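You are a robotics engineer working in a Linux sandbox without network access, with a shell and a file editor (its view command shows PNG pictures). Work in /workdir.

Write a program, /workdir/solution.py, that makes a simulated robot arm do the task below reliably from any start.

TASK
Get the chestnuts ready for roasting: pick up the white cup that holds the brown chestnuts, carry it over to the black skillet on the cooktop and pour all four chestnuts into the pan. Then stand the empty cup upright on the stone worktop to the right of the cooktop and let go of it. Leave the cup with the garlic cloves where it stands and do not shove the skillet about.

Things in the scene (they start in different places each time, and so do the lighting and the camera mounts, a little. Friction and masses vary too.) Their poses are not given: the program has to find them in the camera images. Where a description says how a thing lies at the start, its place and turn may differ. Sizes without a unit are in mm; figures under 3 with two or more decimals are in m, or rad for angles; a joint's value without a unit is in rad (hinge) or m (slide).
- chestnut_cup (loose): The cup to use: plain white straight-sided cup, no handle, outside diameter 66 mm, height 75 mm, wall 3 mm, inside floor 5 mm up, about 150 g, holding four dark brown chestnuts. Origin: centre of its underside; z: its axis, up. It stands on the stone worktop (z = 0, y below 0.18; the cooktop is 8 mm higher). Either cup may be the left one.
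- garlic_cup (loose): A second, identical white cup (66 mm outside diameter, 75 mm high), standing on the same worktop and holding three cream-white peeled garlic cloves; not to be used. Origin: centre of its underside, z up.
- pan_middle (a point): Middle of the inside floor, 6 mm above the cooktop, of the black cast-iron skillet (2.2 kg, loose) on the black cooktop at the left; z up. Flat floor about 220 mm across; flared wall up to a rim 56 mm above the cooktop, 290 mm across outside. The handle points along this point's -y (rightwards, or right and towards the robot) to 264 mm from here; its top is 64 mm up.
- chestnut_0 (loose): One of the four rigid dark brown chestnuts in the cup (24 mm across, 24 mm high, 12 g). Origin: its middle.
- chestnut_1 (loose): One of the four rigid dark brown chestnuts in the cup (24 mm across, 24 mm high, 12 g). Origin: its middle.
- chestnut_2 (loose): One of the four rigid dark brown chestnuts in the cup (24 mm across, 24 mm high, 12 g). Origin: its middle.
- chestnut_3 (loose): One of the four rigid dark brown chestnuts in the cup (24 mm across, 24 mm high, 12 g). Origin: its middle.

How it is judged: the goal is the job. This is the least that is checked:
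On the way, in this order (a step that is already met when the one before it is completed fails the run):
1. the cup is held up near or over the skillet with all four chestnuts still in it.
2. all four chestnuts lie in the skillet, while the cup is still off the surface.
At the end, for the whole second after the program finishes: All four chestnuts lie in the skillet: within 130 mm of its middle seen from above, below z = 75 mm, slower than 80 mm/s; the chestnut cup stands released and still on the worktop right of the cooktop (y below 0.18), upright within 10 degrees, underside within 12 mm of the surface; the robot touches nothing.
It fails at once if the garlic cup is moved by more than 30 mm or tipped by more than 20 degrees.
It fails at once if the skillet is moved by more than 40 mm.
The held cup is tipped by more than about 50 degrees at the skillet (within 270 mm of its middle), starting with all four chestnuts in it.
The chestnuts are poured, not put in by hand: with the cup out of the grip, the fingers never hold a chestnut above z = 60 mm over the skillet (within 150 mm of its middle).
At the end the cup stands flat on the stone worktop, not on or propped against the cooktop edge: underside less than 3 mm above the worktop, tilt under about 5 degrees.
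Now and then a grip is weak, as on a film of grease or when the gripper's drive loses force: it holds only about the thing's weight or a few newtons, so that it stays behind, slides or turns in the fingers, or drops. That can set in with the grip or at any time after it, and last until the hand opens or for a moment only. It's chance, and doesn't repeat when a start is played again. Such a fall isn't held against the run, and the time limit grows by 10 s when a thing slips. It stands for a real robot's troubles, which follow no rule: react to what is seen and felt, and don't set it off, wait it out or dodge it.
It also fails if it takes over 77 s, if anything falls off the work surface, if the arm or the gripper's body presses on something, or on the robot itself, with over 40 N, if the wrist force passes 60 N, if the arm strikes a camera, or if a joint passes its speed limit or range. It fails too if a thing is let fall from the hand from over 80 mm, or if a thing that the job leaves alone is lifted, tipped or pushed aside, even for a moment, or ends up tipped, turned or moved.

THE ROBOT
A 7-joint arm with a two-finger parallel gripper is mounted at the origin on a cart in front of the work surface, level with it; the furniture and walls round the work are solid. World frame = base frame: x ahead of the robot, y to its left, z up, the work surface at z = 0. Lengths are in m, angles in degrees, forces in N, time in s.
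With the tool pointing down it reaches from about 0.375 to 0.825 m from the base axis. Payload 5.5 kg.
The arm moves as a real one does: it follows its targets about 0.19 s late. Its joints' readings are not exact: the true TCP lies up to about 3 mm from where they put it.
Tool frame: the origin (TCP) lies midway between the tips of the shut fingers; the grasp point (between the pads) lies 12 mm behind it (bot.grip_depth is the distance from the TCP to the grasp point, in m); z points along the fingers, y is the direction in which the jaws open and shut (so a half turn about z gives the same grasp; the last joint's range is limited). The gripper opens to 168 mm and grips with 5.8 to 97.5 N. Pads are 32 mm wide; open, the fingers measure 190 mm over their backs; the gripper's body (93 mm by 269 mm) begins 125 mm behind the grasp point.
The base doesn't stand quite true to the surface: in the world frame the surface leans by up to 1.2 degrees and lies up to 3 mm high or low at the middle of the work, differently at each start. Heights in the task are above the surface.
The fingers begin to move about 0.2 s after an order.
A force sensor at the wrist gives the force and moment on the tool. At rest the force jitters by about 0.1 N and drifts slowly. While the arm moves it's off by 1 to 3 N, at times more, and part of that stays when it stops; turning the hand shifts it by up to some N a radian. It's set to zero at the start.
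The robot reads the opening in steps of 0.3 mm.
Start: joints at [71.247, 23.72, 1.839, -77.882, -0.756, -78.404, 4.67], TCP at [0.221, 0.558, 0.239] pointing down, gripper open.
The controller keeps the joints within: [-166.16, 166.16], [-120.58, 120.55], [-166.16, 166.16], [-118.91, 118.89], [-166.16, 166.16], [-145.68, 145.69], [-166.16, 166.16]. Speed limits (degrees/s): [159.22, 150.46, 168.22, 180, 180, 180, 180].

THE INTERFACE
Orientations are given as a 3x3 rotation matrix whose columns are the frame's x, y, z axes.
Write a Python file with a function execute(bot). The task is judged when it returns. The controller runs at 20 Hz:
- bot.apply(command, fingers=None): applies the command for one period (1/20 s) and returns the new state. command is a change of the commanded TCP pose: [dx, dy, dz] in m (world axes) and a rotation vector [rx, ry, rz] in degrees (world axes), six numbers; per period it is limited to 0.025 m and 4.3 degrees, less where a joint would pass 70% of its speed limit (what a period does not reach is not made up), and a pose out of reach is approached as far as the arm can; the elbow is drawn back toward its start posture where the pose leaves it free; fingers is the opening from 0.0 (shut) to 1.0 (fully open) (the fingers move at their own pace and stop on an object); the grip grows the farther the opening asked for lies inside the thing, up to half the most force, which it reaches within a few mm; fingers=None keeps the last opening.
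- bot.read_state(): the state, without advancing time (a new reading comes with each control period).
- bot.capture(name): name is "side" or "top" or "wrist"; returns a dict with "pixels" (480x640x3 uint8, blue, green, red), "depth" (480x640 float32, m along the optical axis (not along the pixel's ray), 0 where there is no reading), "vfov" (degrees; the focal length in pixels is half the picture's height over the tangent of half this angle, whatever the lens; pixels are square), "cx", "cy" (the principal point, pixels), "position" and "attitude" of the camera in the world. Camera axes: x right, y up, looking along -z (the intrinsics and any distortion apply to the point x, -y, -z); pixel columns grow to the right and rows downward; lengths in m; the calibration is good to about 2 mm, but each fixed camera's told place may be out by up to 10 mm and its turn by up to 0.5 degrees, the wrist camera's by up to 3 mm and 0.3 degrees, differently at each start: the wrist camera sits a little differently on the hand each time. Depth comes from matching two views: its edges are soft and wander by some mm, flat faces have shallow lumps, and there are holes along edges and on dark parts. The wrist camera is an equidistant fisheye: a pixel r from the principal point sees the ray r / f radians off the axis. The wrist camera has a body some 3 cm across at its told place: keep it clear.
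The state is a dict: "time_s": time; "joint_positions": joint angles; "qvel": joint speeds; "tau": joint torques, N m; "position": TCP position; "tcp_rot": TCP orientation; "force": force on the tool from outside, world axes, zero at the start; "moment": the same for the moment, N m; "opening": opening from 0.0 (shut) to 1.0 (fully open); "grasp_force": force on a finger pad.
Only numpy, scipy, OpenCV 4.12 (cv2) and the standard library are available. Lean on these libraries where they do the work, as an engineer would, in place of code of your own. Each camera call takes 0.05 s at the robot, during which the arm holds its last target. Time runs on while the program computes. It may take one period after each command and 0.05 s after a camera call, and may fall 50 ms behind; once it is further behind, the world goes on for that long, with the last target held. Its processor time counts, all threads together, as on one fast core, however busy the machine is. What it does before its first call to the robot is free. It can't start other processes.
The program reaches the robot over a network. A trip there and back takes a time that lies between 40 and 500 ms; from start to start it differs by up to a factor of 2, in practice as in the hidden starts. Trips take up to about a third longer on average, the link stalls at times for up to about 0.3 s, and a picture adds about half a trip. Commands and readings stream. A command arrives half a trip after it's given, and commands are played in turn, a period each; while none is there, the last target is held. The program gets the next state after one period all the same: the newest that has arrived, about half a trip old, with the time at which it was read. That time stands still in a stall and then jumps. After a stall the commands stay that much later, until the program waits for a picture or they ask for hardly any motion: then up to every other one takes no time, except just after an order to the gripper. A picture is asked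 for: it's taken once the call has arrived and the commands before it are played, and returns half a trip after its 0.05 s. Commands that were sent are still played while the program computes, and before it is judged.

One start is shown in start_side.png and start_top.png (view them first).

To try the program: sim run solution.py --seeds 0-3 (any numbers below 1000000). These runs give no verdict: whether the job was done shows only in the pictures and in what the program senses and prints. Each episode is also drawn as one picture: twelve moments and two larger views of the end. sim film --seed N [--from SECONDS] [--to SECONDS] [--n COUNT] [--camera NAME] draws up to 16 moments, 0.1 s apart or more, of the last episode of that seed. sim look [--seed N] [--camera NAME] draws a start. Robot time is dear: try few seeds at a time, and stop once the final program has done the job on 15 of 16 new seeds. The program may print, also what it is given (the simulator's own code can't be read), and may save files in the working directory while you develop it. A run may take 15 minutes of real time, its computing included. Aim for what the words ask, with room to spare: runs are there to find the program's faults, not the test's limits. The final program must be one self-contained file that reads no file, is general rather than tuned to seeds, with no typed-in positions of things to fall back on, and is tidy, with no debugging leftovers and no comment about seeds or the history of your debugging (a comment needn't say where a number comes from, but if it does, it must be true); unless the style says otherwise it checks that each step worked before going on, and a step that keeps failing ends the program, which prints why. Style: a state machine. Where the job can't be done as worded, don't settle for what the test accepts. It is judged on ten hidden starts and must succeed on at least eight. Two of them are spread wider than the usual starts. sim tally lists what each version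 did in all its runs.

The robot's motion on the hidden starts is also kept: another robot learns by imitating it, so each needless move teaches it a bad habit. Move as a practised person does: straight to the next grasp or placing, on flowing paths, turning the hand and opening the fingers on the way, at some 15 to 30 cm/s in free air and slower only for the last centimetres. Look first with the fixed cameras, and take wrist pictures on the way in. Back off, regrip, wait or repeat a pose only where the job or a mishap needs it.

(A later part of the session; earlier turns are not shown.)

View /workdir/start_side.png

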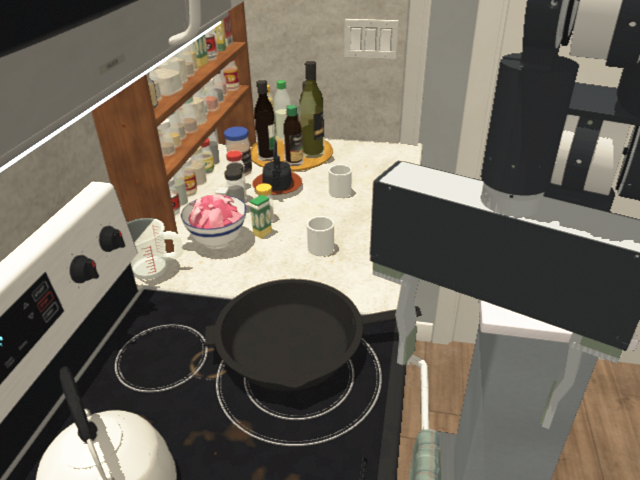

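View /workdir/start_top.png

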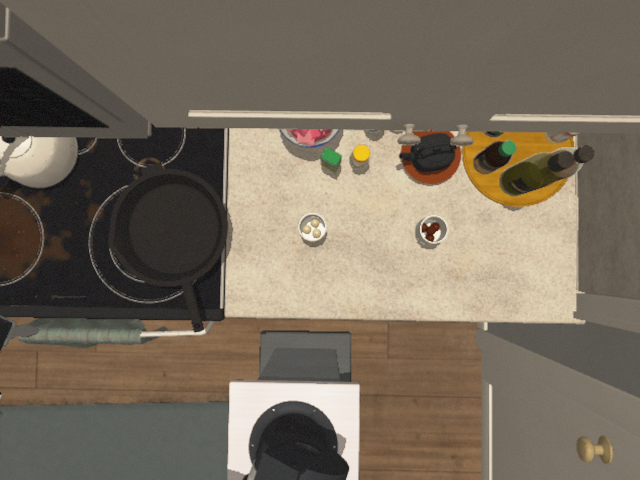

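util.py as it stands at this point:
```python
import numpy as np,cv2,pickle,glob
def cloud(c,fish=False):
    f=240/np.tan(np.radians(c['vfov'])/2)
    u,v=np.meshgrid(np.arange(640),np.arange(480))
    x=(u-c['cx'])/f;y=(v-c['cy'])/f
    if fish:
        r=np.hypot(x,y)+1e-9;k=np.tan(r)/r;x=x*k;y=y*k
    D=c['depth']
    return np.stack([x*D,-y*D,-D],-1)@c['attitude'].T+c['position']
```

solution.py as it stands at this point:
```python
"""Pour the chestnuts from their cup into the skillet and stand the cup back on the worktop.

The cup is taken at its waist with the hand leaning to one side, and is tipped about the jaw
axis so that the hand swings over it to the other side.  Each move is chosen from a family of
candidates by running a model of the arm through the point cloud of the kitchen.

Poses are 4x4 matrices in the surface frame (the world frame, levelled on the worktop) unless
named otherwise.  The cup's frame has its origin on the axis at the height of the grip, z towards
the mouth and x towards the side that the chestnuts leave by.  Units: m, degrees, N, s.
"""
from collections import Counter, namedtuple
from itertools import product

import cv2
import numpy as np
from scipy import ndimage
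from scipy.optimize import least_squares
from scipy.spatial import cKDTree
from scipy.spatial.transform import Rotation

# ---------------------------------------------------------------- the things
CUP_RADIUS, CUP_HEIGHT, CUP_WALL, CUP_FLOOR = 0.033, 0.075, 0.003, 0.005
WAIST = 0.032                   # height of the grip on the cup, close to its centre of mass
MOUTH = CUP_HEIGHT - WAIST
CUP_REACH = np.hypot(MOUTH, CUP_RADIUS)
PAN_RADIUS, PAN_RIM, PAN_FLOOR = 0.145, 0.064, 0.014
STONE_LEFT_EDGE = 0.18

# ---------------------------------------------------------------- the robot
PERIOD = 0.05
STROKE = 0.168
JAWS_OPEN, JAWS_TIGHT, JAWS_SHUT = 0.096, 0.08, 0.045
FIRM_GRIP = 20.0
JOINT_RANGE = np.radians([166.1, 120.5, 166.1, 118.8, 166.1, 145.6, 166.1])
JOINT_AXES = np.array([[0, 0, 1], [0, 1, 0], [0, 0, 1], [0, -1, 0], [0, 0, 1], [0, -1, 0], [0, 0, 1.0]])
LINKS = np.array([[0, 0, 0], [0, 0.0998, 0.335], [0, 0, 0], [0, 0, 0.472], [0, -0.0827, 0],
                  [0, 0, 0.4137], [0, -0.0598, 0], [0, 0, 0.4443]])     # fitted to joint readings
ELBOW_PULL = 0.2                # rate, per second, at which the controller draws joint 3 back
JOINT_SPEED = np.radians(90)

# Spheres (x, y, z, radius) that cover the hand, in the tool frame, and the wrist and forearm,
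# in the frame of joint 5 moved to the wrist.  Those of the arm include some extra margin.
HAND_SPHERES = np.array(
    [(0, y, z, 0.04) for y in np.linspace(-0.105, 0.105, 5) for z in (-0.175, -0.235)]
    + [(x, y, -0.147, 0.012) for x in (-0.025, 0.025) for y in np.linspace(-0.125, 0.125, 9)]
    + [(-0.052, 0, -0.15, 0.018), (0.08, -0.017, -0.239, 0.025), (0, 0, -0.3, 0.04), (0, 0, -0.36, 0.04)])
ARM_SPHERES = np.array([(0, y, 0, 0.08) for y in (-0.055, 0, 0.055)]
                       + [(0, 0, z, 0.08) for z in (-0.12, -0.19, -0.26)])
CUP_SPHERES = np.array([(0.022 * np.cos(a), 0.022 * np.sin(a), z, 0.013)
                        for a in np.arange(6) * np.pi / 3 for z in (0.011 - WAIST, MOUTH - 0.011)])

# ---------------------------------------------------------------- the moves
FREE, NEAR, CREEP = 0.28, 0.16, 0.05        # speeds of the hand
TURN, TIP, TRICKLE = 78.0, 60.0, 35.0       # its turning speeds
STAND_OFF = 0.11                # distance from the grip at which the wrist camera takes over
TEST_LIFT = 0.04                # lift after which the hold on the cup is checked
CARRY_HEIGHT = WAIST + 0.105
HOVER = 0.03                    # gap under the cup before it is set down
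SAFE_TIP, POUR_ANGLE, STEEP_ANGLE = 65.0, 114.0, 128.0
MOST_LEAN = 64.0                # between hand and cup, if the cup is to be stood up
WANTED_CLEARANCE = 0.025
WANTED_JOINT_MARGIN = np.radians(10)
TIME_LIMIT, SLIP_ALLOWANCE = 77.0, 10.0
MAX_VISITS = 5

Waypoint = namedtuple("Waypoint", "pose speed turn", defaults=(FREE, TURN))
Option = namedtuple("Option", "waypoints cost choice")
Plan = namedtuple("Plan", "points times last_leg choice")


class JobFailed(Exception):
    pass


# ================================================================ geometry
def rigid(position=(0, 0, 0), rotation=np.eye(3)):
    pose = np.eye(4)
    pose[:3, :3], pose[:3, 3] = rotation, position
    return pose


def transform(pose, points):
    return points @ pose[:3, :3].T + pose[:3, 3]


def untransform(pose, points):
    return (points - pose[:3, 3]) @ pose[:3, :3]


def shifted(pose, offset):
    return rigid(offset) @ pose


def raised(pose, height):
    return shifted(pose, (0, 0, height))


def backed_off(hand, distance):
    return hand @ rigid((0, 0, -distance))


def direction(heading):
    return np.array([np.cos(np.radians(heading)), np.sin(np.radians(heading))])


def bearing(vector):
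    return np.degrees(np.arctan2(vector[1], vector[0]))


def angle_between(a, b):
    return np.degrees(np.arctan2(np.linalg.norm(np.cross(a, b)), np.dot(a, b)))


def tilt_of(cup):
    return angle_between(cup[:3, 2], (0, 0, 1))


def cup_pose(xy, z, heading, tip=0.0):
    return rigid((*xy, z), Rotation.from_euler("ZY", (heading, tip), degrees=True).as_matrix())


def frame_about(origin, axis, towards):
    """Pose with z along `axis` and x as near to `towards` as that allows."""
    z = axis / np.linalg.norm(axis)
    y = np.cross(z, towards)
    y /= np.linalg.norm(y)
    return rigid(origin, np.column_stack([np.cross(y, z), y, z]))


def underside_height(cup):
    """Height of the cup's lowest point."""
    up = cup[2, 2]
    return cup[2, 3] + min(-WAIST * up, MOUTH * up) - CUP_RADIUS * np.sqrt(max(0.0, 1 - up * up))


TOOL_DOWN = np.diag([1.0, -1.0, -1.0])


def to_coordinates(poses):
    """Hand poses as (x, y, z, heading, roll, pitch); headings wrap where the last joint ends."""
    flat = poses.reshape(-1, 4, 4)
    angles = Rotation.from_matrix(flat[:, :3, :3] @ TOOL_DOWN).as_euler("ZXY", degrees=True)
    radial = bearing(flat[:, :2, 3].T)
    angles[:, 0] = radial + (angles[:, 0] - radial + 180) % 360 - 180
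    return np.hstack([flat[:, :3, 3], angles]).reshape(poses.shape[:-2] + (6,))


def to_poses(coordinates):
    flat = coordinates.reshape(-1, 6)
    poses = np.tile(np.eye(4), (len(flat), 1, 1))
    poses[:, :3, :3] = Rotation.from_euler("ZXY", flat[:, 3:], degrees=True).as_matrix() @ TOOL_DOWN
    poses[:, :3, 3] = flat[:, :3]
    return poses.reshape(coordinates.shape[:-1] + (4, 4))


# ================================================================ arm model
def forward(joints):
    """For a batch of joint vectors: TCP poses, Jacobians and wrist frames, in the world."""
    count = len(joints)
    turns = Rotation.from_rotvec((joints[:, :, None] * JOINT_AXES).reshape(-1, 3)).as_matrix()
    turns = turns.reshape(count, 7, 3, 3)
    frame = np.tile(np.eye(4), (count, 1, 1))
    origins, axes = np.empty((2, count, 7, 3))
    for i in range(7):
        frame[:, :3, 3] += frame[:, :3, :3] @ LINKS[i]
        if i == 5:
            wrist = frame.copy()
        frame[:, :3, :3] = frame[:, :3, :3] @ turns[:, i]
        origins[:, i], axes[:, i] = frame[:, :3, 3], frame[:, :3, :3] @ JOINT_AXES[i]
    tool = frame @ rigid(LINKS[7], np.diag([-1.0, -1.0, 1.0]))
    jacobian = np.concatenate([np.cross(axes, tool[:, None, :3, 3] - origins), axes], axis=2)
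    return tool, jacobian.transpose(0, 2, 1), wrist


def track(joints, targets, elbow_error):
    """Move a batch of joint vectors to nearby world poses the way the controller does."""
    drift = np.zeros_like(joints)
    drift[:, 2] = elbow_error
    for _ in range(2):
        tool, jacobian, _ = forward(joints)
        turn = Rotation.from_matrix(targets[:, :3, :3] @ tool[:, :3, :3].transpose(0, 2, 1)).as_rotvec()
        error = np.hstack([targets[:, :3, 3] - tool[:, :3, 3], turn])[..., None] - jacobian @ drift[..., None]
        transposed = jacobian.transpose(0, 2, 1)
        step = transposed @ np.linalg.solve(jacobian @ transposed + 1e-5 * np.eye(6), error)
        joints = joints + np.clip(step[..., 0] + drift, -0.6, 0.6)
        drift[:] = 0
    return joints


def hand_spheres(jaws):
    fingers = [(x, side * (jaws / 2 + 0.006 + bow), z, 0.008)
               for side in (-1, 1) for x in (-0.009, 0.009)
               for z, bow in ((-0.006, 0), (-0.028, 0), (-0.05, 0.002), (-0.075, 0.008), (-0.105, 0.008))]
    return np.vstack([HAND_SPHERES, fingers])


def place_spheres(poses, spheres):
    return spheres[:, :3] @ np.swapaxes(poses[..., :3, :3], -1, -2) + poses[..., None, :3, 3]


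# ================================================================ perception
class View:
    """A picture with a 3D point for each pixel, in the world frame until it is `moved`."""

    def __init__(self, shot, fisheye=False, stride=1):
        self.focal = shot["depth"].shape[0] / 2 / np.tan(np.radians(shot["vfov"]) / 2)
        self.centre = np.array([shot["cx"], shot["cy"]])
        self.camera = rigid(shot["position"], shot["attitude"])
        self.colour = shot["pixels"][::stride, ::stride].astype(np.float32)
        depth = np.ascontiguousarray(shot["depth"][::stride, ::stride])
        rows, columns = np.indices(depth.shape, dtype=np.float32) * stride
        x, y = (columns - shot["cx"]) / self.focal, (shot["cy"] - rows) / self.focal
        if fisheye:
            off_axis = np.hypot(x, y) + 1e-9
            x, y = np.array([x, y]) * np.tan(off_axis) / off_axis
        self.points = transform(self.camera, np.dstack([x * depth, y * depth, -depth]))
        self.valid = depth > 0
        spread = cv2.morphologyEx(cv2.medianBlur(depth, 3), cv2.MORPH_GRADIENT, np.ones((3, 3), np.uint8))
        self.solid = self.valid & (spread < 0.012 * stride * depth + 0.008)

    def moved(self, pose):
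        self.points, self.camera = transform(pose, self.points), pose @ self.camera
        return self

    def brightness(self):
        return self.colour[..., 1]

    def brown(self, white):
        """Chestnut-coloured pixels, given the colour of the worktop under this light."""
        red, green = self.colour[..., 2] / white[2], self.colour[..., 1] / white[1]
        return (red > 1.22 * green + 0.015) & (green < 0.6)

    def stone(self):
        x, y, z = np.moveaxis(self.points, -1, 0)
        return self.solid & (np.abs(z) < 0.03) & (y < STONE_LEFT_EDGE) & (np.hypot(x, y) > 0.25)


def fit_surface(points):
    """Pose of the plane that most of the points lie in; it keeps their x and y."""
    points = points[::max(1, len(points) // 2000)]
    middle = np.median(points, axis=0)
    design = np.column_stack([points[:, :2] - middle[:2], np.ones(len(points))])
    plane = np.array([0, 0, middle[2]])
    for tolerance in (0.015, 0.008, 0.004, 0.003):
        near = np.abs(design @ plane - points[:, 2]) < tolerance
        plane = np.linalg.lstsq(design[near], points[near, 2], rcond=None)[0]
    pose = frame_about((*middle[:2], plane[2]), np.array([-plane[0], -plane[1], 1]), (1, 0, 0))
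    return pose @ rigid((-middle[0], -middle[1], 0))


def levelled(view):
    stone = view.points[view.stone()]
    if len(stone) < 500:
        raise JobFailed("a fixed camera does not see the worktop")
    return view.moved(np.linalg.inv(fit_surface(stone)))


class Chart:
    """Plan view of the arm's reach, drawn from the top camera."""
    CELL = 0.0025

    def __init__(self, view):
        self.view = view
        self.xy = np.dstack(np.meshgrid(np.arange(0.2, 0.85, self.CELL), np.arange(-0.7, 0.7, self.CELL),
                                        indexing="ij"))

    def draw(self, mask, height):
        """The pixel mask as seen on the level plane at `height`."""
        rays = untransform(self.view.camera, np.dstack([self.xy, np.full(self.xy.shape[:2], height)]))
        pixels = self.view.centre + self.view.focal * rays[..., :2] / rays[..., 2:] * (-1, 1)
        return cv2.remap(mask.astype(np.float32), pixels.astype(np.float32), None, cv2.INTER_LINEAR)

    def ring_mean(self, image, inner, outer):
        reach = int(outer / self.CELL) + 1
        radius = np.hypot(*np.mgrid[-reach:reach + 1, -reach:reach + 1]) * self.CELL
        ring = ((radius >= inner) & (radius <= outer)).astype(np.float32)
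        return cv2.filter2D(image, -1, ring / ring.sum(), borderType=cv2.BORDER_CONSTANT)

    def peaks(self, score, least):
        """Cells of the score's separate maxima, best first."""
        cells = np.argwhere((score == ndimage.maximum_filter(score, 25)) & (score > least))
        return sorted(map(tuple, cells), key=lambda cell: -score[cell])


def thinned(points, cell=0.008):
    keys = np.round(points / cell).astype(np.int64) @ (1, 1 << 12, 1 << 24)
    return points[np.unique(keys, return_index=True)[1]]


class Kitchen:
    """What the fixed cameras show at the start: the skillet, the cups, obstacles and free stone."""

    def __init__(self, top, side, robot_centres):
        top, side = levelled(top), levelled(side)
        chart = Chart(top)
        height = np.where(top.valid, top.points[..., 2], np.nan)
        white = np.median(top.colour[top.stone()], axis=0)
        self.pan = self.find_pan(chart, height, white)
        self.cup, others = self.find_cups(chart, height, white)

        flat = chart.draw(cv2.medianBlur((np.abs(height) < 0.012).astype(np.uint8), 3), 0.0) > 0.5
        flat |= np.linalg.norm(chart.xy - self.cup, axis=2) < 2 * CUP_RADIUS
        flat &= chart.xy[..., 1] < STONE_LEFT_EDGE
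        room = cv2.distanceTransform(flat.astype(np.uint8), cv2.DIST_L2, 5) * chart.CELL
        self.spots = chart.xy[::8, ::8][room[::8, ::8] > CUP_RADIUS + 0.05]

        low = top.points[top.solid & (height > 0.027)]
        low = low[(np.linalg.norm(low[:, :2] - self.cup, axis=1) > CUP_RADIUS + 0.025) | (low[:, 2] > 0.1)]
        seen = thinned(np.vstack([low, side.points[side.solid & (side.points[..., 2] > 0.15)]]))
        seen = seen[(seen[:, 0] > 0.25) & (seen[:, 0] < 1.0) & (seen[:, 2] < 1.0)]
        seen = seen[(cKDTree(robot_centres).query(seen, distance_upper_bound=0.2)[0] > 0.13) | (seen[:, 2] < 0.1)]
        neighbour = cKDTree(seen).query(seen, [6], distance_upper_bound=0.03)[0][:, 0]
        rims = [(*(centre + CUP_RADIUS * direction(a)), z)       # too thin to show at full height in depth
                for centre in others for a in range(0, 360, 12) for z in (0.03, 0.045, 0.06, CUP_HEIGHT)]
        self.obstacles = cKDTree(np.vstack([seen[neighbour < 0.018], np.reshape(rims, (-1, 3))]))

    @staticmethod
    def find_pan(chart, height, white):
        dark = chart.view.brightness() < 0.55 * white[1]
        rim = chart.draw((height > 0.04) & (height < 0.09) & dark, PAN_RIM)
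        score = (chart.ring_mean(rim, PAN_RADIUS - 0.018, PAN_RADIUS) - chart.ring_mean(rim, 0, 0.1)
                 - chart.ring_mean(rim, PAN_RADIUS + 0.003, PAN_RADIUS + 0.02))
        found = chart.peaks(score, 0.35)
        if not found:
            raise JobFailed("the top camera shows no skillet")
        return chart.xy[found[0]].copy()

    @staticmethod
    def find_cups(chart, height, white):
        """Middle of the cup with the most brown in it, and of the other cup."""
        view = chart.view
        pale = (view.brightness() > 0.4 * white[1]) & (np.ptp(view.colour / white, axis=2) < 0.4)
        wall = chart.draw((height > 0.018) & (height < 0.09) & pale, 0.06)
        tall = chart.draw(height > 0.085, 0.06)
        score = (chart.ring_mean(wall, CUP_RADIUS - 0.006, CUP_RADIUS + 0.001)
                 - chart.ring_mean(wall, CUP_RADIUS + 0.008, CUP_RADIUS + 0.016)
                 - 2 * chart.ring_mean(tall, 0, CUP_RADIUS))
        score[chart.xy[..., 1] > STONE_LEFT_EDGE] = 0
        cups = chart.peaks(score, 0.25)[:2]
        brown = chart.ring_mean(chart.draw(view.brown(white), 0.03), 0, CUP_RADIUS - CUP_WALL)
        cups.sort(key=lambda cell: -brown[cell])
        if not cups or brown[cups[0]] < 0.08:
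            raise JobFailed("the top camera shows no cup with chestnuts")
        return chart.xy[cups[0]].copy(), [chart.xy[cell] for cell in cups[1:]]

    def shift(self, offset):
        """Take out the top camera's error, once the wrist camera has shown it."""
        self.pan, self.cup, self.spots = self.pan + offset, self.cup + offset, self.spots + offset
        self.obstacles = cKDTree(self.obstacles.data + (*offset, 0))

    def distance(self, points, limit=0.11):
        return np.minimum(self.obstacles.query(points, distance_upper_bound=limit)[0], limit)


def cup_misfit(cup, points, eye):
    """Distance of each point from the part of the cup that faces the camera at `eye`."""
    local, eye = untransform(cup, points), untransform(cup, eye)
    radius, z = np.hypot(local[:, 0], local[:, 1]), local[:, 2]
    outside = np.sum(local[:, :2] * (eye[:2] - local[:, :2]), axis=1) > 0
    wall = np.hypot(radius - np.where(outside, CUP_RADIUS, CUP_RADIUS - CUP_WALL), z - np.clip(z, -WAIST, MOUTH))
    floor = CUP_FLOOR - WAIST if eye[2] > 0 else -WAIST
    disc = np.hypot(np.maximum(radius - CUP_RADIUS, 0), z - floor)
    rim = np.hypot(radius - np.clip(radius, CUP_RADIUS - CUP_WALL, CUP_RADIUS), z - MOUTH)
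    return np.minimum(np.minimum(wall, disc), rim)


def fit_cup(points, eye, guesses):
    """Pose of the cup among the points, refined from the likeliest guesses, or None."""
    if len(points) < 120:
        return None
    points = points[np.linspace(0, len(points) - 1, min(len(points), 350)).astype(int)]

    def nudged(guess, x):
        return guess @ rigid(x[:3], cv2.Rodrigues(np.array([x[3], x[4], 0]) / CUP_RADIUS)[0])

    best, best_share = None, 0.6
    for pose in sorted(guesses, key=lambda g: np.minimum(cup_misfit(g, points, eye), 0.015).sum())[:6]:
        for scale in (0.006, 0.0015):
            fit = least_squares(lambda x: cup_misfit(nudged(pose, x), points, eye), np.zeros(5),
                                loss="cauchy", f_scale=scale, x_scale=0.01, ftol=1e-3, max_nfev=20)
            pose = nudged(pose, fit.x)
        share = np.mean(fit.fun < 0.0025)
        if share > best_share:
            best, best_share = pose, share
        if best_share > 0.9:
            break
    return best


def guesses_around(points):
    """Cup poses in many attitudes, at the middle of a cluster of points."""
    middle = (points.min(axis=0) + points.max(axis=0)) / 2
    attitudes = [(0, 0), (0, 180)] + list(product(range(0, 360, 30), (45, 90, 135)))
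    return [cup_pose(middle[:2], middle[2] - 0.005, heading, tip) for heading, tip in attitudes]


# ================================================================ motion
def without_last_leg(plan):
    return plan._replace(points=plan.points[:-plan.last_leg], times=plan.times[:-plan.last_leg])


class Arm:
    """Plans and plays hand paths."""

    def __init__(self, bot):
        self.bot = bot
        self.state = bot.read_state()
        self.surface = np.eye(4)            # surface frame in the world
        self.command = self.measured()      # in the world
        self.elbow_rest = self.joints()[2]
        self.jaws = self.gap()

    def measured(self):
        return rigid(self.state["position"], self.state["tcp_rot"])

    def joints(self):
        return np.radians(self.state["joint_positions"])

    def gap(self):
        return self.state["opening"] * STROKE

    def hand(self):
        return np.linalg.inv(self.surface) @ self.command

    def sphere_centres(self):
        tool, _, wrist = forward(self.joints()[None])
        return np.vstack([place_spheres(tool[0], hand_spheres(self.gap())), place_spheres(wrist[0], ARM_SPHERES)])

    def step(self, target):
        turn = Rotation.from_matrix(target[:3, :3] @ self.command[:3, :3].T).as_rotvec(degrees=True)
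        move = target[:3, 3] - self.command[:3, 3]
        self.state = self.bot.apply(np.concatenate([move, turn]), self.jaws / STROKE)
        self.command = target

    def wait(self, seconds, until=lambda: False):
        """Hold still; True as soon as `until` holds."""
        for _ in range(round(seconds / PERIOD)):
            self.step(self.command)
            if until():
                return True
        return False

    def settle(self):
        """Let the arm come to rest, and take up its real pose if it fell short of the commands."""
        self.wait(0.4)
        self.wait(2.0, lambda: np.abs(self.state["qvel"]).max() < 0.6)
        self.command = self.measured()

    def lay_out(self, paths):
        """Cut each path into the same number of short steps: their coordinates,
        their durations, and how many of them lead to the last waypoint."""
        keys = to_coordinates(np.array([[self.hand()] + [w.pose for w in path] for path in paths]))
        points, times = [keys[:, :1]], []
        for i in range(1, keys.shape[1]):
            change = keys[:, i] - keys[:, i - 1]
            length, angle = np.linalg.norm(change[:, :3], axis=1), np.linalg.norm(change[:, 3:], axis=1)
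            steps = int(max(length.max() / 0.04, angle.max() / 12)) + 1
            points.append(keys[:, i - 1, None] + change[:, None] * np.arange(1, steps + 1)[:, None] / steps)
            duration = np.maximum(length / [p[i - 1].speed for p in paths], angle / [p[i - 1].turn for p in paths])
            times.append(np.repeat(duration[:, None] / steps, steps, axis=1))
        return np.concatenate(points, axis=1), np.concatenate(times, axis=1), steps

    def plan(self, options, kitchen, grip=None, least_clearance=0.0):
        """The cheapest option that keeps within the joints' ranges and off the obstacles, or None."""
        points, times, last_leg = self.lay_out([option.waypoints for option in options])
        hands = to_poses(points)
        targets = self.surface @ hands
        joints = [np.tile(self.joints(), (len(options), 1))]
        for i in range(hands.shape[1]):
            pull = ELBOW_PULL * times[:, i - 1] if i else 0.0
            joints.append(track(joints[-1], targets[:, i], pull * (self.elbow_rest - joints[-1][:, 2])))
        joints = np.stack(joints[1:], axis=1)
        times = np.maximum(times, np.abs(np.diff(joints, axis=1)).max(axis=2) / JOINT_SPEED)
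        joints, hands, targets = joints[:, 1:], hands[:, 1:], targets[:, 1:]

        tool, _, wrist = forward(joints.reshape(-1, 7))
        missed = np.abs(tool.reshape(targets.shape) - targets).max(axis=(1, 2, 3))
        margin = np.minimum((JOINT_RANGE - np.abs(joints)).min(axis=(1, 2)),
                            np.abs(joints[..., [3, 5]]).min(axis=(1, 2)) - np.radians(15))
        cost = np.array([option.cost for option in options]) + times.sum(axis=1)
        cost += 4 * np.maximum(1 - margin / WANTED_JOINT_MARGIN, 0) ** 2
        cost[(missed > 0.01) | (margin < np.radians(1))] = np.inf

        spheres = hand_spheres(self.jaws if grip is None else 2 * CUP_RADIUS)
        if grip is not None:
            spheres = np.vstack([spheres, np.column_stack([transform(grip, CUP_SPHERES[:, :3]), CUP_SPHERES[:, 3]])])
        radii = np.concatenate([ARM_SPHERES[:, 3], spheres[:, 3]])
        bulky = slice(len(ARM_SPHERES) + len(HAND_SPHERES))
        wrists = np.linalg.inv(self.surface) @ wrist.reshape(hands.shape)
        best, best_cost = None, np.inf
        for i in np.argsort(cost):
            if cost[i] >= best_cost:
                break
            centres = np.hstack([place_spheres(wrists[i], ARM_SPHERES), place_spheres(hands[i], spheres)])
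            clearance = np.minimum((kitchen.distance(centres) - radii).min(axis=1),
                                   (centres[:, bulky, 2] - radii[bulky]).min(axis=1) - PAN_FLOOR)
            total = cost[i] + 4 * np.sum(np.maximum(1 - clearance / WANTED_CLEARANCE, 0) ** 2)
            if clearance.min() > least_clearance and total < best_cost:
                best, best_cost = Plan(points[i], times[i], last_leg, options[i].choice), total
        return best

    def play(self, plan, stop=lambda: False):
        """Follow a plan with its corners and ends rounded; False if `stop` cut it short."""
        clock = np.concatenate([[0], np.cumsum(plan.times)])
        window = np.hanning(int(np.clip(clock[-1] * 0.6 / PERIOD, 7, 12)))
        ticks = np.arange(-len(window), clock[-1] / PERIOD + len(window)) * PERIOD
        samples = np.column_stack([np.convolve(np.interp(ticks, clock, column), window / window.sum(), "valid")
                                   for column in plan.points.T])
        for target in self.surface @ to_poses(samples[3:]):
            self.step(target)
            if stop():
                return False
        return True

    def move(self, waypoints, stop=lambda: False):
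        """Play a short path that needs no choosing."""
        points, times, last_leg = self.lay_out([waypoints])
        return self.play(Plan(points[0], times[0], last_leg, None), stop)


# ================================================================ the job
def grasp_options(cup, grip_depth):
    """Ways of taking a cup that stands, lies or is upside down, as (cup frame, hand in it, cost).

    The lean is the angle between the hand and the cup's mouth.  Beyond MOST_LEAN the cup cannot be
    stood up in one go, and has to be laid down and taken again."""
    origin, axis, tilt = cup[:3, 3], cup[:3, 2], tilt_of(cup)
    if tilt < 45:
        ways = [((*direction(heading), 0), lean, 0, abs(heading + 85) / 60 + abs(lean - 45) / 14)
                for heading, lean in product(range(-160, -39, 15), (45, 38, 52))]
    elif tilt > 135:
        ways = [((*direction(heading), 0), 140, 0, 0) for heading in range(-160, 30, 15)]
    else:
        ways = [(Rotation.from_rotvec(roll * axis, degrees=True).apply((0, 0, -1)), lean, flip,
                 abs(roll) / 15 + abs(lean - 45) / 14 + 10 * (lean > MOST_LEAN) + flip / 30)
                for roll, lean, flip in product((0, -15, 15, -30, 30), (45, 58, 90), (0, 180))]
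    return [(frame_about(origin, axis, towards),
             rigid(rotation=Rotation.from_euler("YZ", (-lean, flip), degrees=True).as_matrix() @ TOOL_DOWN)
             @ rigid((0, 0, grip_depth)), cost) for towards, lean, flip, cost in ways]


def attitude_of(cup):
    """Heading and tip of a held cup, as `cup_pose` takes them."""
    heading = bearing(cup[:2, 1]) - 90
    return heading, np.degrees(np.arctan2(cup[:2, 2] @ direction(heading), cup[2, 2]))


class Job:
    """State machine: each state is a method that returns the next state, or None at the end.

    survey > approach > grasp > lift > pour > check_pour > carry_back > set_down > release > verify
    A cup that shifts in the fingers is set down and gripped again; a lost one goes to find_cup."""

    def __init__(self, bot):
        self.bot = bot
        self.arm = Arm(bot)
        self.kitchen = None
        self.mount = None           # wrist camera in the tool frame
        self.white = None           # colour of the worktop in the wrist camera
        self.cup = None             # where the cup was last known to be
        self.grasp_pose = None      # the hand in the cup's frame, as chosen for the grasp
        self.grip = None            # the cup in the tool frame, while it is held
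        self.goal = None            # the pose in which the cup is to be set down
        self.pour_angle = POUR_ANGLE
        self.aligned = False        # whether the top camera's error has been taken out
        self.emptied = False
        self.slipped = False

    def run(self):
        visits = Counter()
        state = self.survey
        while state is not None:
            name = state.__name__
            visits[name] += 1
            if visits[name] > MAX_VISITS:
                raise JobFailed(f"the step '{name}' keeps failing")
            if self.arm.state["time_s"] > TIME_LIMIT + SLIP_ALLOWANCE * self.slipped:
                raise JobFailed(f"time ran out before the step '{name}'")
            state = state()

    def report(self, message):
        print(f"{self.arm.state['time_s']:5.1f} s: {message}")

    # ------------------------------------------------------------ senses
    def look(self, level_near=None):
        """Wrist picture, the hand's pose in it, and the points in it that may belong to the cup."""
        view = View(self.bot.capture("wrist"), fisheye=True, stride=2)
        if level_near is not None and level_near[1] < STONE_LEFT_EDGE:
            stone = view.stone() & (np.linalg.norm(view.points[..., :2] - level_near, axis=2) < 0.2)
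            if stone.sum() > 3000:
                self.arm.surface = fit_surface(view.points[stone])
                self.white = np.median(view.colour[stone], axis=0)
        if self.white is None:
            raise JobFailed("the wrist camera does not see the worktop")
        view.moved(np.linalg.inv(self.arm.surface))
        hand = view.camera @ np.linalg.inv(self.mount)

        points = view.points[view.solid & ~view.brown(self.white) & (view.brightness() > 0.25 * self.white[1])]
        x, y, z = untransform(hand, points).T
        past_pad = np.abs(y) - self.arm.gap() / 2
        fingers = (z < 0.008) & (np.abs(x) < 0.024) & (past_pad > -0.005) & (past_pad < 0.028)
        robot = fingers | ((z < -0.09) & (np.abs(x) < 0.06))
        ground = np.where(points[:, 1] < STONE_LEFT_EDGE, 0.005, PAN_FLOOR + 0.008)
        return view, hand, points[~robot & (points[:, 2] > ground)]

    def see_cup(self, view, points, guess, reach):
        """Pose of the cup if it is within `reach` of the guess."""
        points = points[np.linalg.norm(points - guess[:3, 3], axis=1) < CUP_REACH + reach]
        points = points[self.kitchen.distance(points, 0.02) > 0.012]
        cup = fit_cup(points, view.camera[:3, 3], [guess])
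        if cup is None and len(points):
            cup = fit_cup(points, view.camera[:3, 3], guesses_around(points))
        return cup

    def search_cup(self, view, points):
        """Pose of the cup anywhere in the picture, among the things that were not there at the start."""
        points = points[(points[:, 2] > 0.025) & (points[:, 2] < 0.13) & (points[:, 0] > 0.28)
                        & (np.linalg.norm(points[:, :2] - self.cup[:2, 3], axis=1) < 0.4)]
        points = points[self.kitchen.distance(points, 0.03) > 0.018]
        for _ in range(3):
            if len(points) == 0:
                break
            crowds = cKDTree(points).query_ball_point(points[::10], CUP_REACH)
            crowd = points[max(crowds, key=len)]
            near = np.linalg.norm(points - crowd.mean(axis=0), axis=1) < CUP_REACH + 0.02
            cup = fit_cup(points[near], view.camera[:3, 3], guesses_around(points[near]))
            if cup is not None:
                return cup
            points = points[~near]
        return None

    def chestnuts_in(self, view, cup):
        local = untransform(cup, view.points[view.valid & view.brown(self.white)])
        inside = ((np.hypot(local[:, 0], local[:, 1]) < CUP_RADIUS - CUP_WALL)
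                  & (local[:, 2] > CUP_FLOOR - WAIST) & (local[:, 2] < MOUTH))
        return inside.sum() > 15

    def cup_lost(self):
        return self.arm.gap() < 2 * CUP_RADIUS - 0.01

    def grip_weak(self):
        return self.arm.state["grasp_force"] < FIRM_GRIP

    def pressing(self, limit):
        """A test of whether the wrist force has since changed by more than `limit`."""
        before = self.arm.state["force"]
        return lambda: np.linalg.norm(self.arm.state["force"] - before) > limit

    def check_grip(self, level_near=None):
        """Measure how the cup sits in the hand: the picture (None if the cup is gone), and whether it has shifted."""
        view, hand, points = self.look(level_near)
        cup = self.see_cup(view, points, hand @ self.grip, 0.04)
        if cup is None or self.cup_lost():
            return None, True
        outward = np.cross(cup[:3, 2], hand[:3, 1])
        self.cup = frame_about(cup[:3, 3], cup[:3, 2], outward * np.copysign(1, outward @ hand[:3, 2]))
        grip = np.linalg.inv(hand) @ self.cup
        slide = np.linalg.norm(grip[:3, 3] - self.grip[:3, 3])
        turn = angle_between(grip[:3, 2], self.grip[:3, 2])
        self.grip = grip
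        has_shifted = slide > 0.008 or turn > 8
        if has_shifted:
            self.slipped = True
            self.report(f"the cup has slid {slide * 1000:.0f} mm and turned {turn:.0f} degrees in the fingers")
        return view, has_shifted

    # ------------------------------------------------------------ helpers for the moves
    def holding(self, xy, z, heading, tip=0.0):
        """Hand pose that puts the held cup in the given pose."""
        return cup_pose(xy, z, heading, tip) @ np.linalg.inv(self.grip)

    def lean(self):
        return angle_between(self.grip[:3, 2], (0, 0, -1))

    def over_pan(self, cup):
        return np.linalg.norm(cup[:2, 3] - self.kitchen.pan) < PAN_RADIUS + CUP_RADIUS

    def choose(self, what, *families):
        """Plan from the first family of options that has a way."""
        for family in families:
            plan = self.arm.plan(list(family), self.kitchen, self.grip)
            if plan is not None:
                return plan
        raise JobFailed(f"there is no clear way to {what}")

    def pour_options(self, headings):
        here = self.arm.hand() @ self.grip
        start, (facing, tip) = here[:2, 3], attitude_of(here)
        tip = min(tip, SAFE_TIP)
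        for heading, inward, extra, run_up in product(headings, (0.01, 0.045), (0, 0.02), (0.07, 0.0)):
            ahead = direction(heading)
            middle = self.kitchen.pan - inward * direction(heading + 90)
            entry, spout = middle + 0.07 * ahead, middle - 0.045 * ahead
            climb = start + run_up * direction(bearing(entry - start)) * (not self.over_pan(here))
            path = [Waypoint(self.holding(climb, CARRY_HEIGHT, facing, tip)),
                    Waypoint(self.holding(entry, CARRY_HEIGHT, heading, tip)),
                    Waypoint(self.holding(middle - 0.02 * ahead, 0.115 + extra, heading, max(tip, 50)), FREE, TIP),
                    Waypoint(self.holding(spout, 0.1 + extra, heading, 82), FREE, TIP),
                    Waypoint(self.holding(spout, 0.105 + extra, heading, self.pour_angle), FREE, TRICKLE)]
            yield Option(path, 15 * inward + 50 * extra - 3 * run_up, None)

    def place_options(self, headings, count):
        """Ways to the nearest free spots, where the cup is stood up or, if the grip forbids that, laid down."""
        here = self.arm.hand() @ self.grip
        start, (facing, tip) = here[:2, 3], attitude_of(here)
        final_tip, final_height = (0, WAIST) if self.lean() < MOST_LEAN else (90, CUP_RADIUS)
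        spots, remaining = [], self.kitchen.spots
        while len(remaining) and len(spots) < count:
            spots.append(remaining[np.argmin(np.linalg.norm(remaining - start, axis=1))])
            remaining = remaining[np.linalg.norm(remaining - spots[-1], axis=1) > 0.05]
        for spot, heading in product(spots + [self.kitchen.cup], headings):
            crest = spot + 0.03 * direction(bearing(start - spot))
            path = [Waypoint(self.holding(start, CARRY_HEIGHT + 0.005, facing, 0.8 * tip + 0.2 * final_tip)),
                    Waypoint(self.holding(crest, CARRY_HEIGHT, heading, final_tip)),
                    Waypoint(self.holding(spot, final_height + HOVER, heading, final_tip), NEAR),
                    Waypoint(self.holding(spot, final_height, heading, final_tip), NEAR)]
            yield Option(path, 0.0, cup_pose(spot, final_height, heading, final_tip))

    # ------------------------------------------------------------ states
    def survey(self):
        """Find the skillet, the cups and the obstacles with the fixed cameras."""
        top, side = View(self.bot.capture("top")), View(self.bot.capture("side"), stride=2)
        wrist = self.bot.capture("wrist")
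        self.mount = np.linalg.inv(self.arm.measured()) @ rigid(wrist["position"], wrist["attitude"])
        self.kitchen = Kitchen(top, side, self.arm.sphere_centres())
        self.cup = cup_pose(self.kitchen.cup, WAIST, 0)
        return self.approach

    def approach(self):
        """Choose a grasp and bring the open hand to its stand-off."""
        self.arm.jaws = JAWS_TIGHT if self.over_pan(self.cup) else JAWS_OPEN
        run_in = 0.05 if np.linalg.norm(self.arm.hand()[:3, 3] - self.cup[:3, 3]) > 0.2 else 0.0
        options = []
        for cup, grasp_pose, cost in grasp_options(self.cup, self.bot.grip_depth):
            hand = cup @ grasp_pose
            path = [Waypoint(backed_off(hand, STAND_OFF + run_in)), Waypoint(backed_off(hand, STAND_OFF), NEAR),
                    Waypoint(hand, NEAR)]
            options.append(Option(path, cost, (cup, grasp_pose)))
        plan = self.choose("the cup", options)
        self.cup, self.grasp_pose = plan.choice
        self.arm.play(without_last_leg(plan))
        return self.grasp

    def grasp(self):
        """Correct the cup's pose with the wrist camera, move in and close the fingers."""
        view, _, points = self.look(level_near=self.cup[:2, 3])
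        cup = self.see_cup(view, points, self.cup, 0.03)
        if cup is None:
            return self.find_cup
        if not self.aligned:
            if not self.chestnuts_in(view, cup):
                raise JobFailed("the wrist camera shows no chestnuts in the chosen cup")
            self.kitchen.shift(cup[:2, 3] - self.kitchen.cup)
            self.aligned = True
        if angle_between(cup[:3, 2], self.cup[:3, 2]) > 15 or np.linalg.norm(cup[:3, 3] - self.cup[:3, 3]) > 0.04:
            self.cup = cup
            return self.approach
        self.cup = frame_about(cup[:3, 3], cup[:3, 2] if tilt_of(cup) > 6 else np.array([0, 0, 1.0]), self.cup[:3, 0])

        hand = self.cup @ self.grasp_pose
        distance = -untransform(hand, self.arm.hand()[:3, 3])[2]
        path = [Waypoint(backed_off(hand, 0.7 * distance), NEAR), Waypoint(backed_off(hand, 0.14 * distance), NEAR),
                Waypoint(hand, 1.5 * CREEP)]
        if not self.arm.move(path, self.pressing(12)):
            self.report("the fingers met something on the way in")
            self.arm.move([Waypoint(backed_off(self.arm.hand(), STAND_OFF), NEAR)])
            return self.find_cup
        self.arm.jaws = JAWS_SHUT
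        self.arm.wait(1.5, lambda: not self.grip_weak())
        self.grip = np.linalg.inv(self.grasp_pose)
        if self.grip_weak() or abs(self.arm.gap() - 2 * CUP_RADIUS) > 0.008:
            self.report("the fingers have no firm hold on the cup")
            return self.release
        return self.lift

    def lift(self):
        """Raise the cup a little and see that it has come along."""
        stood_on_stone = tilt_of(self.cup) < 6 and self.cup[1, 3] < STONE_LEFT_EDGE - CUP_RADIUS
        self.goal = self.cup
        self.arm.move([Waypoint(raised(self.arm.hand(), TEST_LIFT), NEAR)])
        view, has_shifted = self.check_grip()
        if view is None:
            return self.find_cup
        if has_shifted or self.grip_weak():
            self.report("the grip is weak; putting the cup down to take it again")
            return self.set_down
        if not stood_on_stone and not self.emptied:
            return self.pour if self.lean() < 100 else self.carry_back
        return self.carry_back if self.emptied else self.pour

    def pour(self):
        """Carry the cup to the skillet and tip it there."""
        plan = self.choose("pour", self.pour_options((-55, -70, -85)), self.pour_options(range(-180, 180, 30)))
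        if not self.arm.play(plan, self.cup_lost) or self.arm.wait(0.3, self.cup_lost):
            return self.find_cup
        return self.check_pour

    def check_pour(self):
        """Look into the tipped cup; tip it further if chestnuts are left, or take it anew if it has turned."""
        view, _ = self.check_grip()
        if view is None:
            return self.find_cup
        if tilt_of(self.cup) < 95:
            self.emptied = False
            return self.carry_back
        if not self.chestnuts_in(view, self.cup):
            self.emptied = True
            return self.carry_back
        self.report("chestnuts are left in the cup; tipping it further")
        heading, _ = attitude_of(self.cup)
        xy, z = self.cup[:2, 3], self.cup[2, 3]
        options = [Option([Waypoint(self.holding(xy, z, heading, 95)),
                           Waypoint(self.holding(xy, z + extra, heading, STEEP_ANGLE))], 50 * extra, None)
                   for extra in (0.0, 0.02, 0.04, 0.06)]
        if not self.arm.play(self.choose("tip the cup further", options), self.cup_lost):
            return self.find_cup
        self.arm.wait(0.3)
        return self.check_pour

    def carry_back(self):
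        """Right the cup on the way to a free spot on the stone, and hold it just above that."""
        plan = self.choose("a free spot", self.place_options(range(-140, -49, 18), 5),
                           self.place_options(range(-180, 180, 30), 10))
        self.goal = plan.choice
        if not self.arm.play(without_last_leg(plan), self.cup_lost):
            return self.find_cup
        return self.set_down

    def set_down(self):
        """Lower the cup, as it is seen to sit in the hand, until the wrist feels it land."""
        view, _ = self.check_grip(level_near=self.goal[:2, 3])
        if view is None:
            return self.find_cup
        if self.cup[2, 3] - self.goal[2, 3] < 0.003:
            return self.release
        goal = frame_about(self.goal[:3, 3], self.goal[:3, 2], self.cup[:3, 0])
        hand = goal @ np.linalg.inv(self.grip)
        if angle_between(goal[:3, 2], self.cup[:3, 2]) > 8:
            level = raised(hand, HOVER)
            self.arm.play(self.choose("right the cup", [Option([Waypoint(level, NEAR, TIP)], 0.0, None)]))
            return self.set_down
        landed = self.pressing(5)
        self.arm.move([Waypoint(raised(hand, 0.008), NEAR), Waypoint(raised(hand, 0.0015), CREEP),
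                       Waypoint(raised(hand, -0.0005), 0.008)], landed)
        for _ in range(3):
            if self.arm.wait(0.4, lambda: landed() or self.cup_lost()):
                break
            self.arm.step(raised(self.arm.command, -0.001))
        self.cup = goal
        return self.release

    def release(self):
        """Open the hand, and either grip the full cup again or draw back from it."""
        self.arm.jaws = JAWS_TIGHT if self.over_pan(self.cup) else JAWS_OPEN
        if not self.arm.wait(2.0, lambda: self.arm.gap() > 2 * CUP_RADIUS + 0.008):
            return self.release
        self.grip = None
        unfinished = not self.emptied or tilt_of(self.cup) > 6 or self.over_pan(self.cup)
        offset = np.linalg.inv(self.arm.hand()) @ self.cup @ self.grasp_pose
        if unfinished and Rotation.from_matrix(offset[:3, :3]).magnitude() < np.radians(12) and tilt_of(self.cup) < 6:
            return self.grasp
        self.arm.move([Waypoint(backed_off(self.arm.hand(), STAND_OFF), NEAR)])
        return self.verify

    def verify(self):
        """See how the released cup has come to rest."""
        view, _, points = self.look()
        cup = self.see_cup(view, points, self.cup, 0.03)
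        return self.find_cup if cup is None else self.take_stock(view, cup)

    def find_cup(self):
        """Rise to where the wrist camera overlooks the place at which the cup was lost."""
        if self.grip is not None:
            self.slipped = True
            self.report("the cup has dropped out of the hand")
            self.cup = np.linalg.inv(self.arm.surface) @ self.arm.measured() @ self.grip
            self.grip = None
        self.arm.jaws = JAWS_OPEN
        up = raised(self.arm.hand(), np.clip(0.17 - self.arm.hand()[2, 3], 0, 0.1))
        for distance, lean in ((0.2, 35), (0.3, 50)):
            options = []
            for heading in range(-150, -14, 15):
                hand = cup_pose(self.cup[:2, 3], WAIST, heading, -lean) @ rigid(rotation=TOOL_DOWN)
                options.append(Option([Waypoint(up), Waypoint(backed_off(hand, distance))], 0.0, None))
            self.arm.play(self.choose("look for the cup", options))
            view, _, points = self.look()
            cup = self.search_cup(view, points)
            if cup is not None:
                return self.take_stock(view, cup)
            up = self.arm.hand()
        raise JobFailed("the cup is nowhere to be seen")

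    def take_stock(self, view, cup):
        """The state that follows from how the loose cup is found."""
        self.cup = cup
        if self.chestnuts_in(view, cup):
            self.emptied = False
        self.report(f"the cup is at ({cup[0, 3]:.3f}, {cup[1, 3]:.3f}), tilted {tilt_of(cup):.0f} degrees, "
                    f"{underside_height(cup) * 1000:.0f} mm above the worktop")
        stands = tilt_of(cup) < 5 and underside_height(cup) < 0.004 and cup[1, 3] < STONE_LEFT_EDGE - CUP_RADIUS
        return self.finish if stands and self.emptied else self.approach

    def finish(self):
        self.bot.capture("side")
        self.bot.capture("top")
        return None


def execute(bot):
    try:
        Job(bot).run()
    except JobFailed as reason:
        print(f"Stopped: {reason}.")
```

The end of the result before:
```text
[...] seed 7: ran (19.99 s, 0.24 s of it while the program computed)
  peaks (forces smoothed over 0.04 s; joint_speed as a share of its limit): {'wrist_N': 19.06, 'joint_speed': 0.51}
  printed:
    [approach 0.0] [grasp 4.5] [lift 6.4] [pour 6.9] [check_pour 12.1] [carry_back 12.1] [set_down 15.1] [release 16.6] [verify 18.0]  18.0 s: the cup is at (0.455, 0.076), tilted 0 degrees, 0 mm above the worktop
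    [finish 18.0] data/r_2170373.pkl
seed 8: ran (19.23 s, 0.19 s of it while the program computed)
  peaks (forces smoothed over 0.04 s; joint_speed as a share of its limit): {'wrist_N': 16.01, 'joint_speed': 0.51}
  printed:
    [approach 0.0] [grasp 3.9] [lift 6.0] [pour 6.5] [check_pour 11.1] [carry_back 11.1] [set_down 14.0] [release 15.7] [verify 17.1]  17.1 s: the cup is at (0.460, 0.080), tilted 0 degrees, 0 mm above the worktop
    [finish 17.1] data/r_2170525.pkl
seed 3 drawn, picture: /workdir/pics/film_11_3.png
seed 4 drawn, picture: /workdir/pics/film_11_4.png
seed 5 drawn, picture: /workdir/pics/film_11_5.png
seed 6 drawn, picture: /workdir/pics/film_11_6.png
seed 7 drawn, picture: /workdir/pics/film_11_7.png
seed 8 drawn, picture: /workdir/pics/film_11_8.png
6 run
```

```bash
cd /workdir; python3 -c "
from util import *
import solution as S
rows=[]
for f in sorted(glob.glob('data/r_*'))[2:]:
    first,log,shots=pickle.load(open(f,'rb'))
    g=[l[0]['grasp_force'] for l in log];g=np.array(g);i=np.flatnonzero(g>40);print(f,g[i[0]:i[-1]].min(),g.max(),np.round([l[0]['opening']*168 for l in log][i[5]],1))
    rows.append(np.hstack([cv2.resize(np.clip(shots[-2][1]['pixels'][240:420,160:440]*1.6,0,255).astype('uint8'),(498,320)),cv2.resize(shots[-1][1]['pixels'][120:340,70:380],(450,320))]))
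cv2.imwrite('m.png',np.vstack([np.hstack(rows[i:i+2]) for i in (0,2,4)]))
"
```

View /workdir/m.png

```text
data/r_2169440.pkl 48.5287450894117 49.078573937138685 65.2
data/r_2169467.pkl 48.711712686246855 48.87147405211156 64.9
data/r_2169468.pkl 48.527468924294226 48.90598193722553 66.1
data/r_2169560.pkl 48.5453865916611 48.75352384471171 65.8
data/r_2170373.pkl 48.50294647711863 48.88290213621076 65.5
data/r_2170525.pkl 48.687200655131164 48.912479918373464 65.5
```

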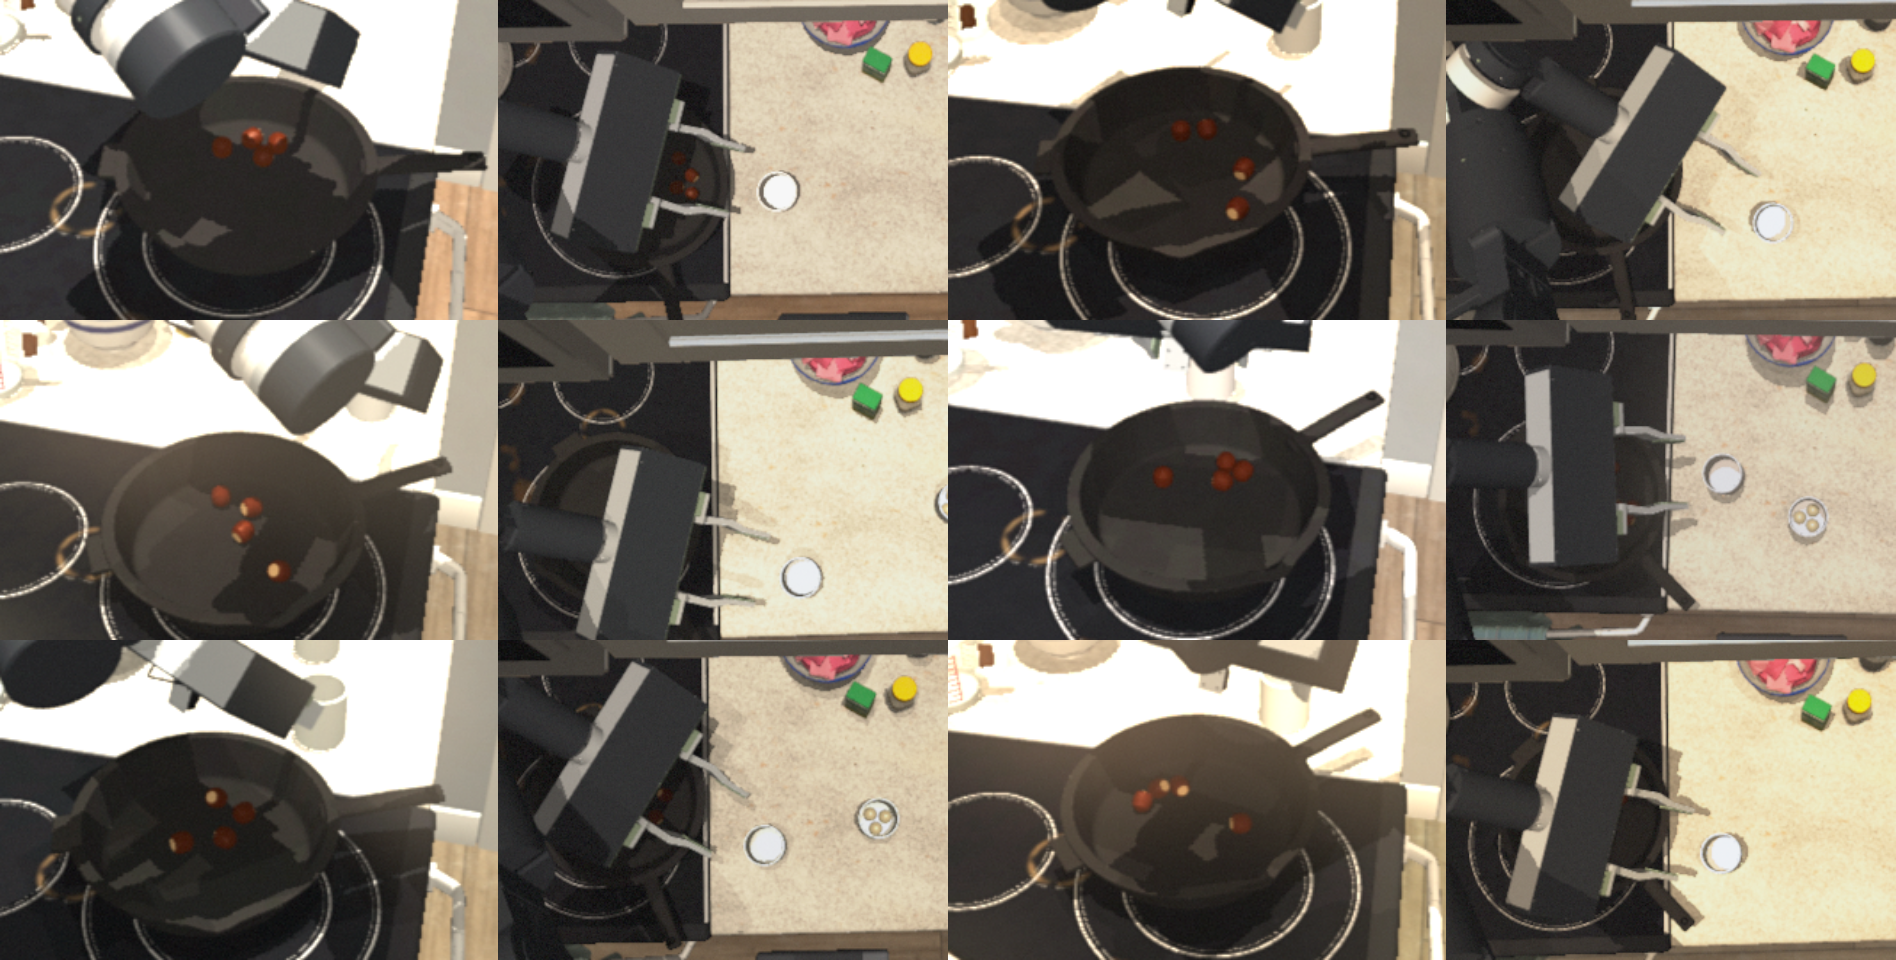

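```bash
cd /workdir; python3 - <<'E'
s=open('solution.py').read()
s=s.replace('''        self.bot.capture("side")
        self.bot.capture("top")
        return None
''','''        """Count the chestnuts in the skillet with the side camera."""
        count = count_chestnuts(levelled(View(self.bot.capture("side"))), self.kitchen.pan)
        if count < CHESTNUTS:
            raise JobFailed(f"the empty cup stands on the worktop, but only {count} chestnuts show in the skillet")
        self.report(f"done: {count} chestnuts lie in the skillet and the empty cup stands on the worktop")
        return None
''')
s=s.replace('''# ================================================================ motion''','''def count_chestnuts(view, pan):
    """Number of chestnut-sized brown patches that a fixed camera sees in the skillet."""
    inside = (view.valid & (np.linalg.norm(view.points[..., :2] - pan, axis=2) < PAN_RADIUS)
              & (view.points[..., 2] < PAN_RIM))
    if not inside.any():
        return 0
    colour = cv2.GaussianBlur(view.colour, (0, 0), 0.8)
    iron = np.median(colour[inside], axis=0)
    brown = colour[..., 2] > 1.25 * iron[2] / iron[1] * colour[..., 1] + 2
    brown = (brown & ndimage.binary_closing(inside, iterations=4)).astype(np.float32)
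    radius = view.focal * CHESTNUT_RADIUS / np.linalg.norm(view.camera[:3, 3] - (*pan, PAN_FLOOR))
    disc = cv2.getStructuringElement(cv2.MORPH_ELLIPSE, (2 * round(radius) + 1,) * 2).astype(np.float32)
    for count in range(CHESTNUTS):
        _, cover, _, centre = cv2.minMaxLoc(cv2.filter2D(brown, -1, disc / disc.sum()))
        if cover < 0.3:
            return count
        cv2.circle(brown, centre, round(1.25 * radius), 0, -1)
    return CHESTNUTS


# ================================================================ motion''')
s=s.replace("PAN_RADIUS, PAN_RIM,","CHESTNUTS, CHESTNUT_RADIUS = 4, 0.012\nPAN_RADIUS, PAN_RIM,",1)
open('solution.py','w').write(s)
E
cat > t2.py <<'E'
from util import *
import solution as S
S.CHESTNUTS=9
for f in sorted(glob.glob('data/r_*'))[2:]:
    first,log,shots=pickle.load(open(f,'rb'))
    k=S.Kitchen(S.View(shots[0][1]),S.View(shots[1][1],stride=2),np.array([[.2,.55,.4]]))
    print(f,[S.count_chestnuts(S.levelled(S.View(s[1])),k.pan) for s in shots if s[0]=='side'])
E
python3 t2.py
cat > inj.sh <<'E'
#!/bin/bash
# usage: inj.sh seed state condition periods
cat solution.py wrap.py > dev_$1.py
cat >> dev_$1.py <<X
_left=[$4,False]
def INJECT(s,f):
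    if not hasattr(s,'job'): return f
    j=s.job; n=len(s.log)-s.n0
    if not _left[1] and s.st=='$2' and j.grip is not None:
        c=j.arm.hand()@j.grip; tip=tilt_of(c)
        if $3: _left[1]=True; print('<inject %.1f>'%j.arm.state['time_s'])
    if _left[1] and _left[0]>0:
        _left[0]-=1; return 0.0675/0.168
    return f
X
sim run dev_$1.py --seeds $1
E
chmod +x inj.sh; ./inj.sh 9 lift "n>=0" 4; ./inj.sh 10 pour "n>=14" 8; ./inj.sh 11 pour "tip>45" 8;  ./inj.sh 12 pour "tip>100" 8
```

```text
data/r_2169440.pkl [0, 4]
data/r_2169467.pkl [0, 4]
data/r_2169468.pkl [0, 4]
data/r_2169560.pkl [0, 4]
data/r_2170373.pkl [0, 4]
data/r_2170525.pkl [0, 3]
seed 9: ran (2.03 s, 0.11 s of it while the program computed)
  peaks (forces smoothed over 0.04 s; joint_speed as a share of its limit): {'wrist_N': 0.07, 'joint_speed': 0.0}
  printed:
    [approach 0.0] Stopped: there is no clear way to the cup.
    data/r_2171570.pkl
1 run
seed 10: ran (25.47 s, 0.6 s of it while the program computed)
  peaks (forces smoothed over 0.04 s; joint_speed as a share of its limit): {'wrist_N': 19.1, 'joint_speed': 0.5}
  printed:
    [approach 0.0] [grasp 4.1] [lift 6.2] [pour 6.7] <inject 7.7>
    [find_cup 8.5]   8.5 s: the cup has dropped out of the hand
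      9.2 s: the cup is at (0.490, 0.085), tilted 1 degrees, 22 mm above the worktop
    [approach 9.2] [grasp 10.6] [lift 12.7] [pour 13.2] [check_pour 17.3]  17.3 s: the cup has slid 8 mm and turned 1 degrees in the fingers
    [carry_back 17.3] [set_down 20.5] [release 22.2] [verify 23.6]  23.6 s: the cup is at (0.474, -0.076), tilted 0 degrees, 1 mm above the worktop
    [finish 23.6] Stopped: the empty cup stands on the worktop, but only 2 chestnuts show in the skillet.
    data/r_2172730.pkl
seed 10 drawn, picture: /workdir/pics/film_13_10.png
1 run
seed 11: ran (32.4 s, 0.25 s of it while the program computed)
  peaks (forces smoothed over 0.04 s; joint_speed as a share of its limit): {'wrist_N': 36.37, 'joint_speed': 0.5}
  printed:
    [approach 0.0] [grasp 3.8] [lift 5.8] [pour 6.3] <inject 8.5>
    [find_cup 9.3]   9.3 s: the cup has dropped out of the hand
     11.3 s: the cup is at (0.497, 0.354), tilted 0 degrees, 23 mm above the worktop
    [approach 11.3] [grasp 12.2] [lift 14.0]  14.5 s: the cup has slid 11 mm and turned 0 degrees in the fingers
     14.5 s: the grip is weak; putting the cup down to take it again
    [set_down 14.5] [release 17.1] [grasp 17.5] [lift 18.5]  19.0 s: the cup has slid 10 mm and turned 0 degrees in the fingers
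     19.0 s: the grip is weak; putting the cup down to take it again
    [set_down 19.0] [release 21.6] [grasp 22.0] [lift 23.0]  23.5 s: the cup has slid 9 mm and turned 0 degrees in the fingers
     23.5 s: the grip is weak; putting the cup down to take it again
    [set_down 23.5] [release 26.1] [grasp 26.5] [lift 27.5]  28.0 s: the cup has slid 10 mm and turned 1 degrees in the fingers
     28.0 s: the grip is weak; putting the cup down to take it again
    [set_down 28.0] [release 30.6] Stopped: the step 'grasp' keeps failing.
    data/r_2174568.pkl
seed 11 drawn, picture: /workdir/pics/film_14_11.png
1 run
seed 12: ran (12.9 s, 0.18 s of it while the program computed)
  peaks (forces smoothed over 0.04 s; joint_speed as a share of its limit): {'wrist_N': 3.65, 'joint_speed': 0.45}
  printed:
    [approach 0.0] [grasp 4.3] [lift 6.2] [pour 6.7] <inject 10.7>
    [find_cup 11.5]  11.5 s: the cup has dropped out of the hand
    Stopped: there is no clear way to look for the cup.
    data/r_2175242.pkl
seed 12 drawn, picture: /workdir/pics/film_15_12.png
1 run
```

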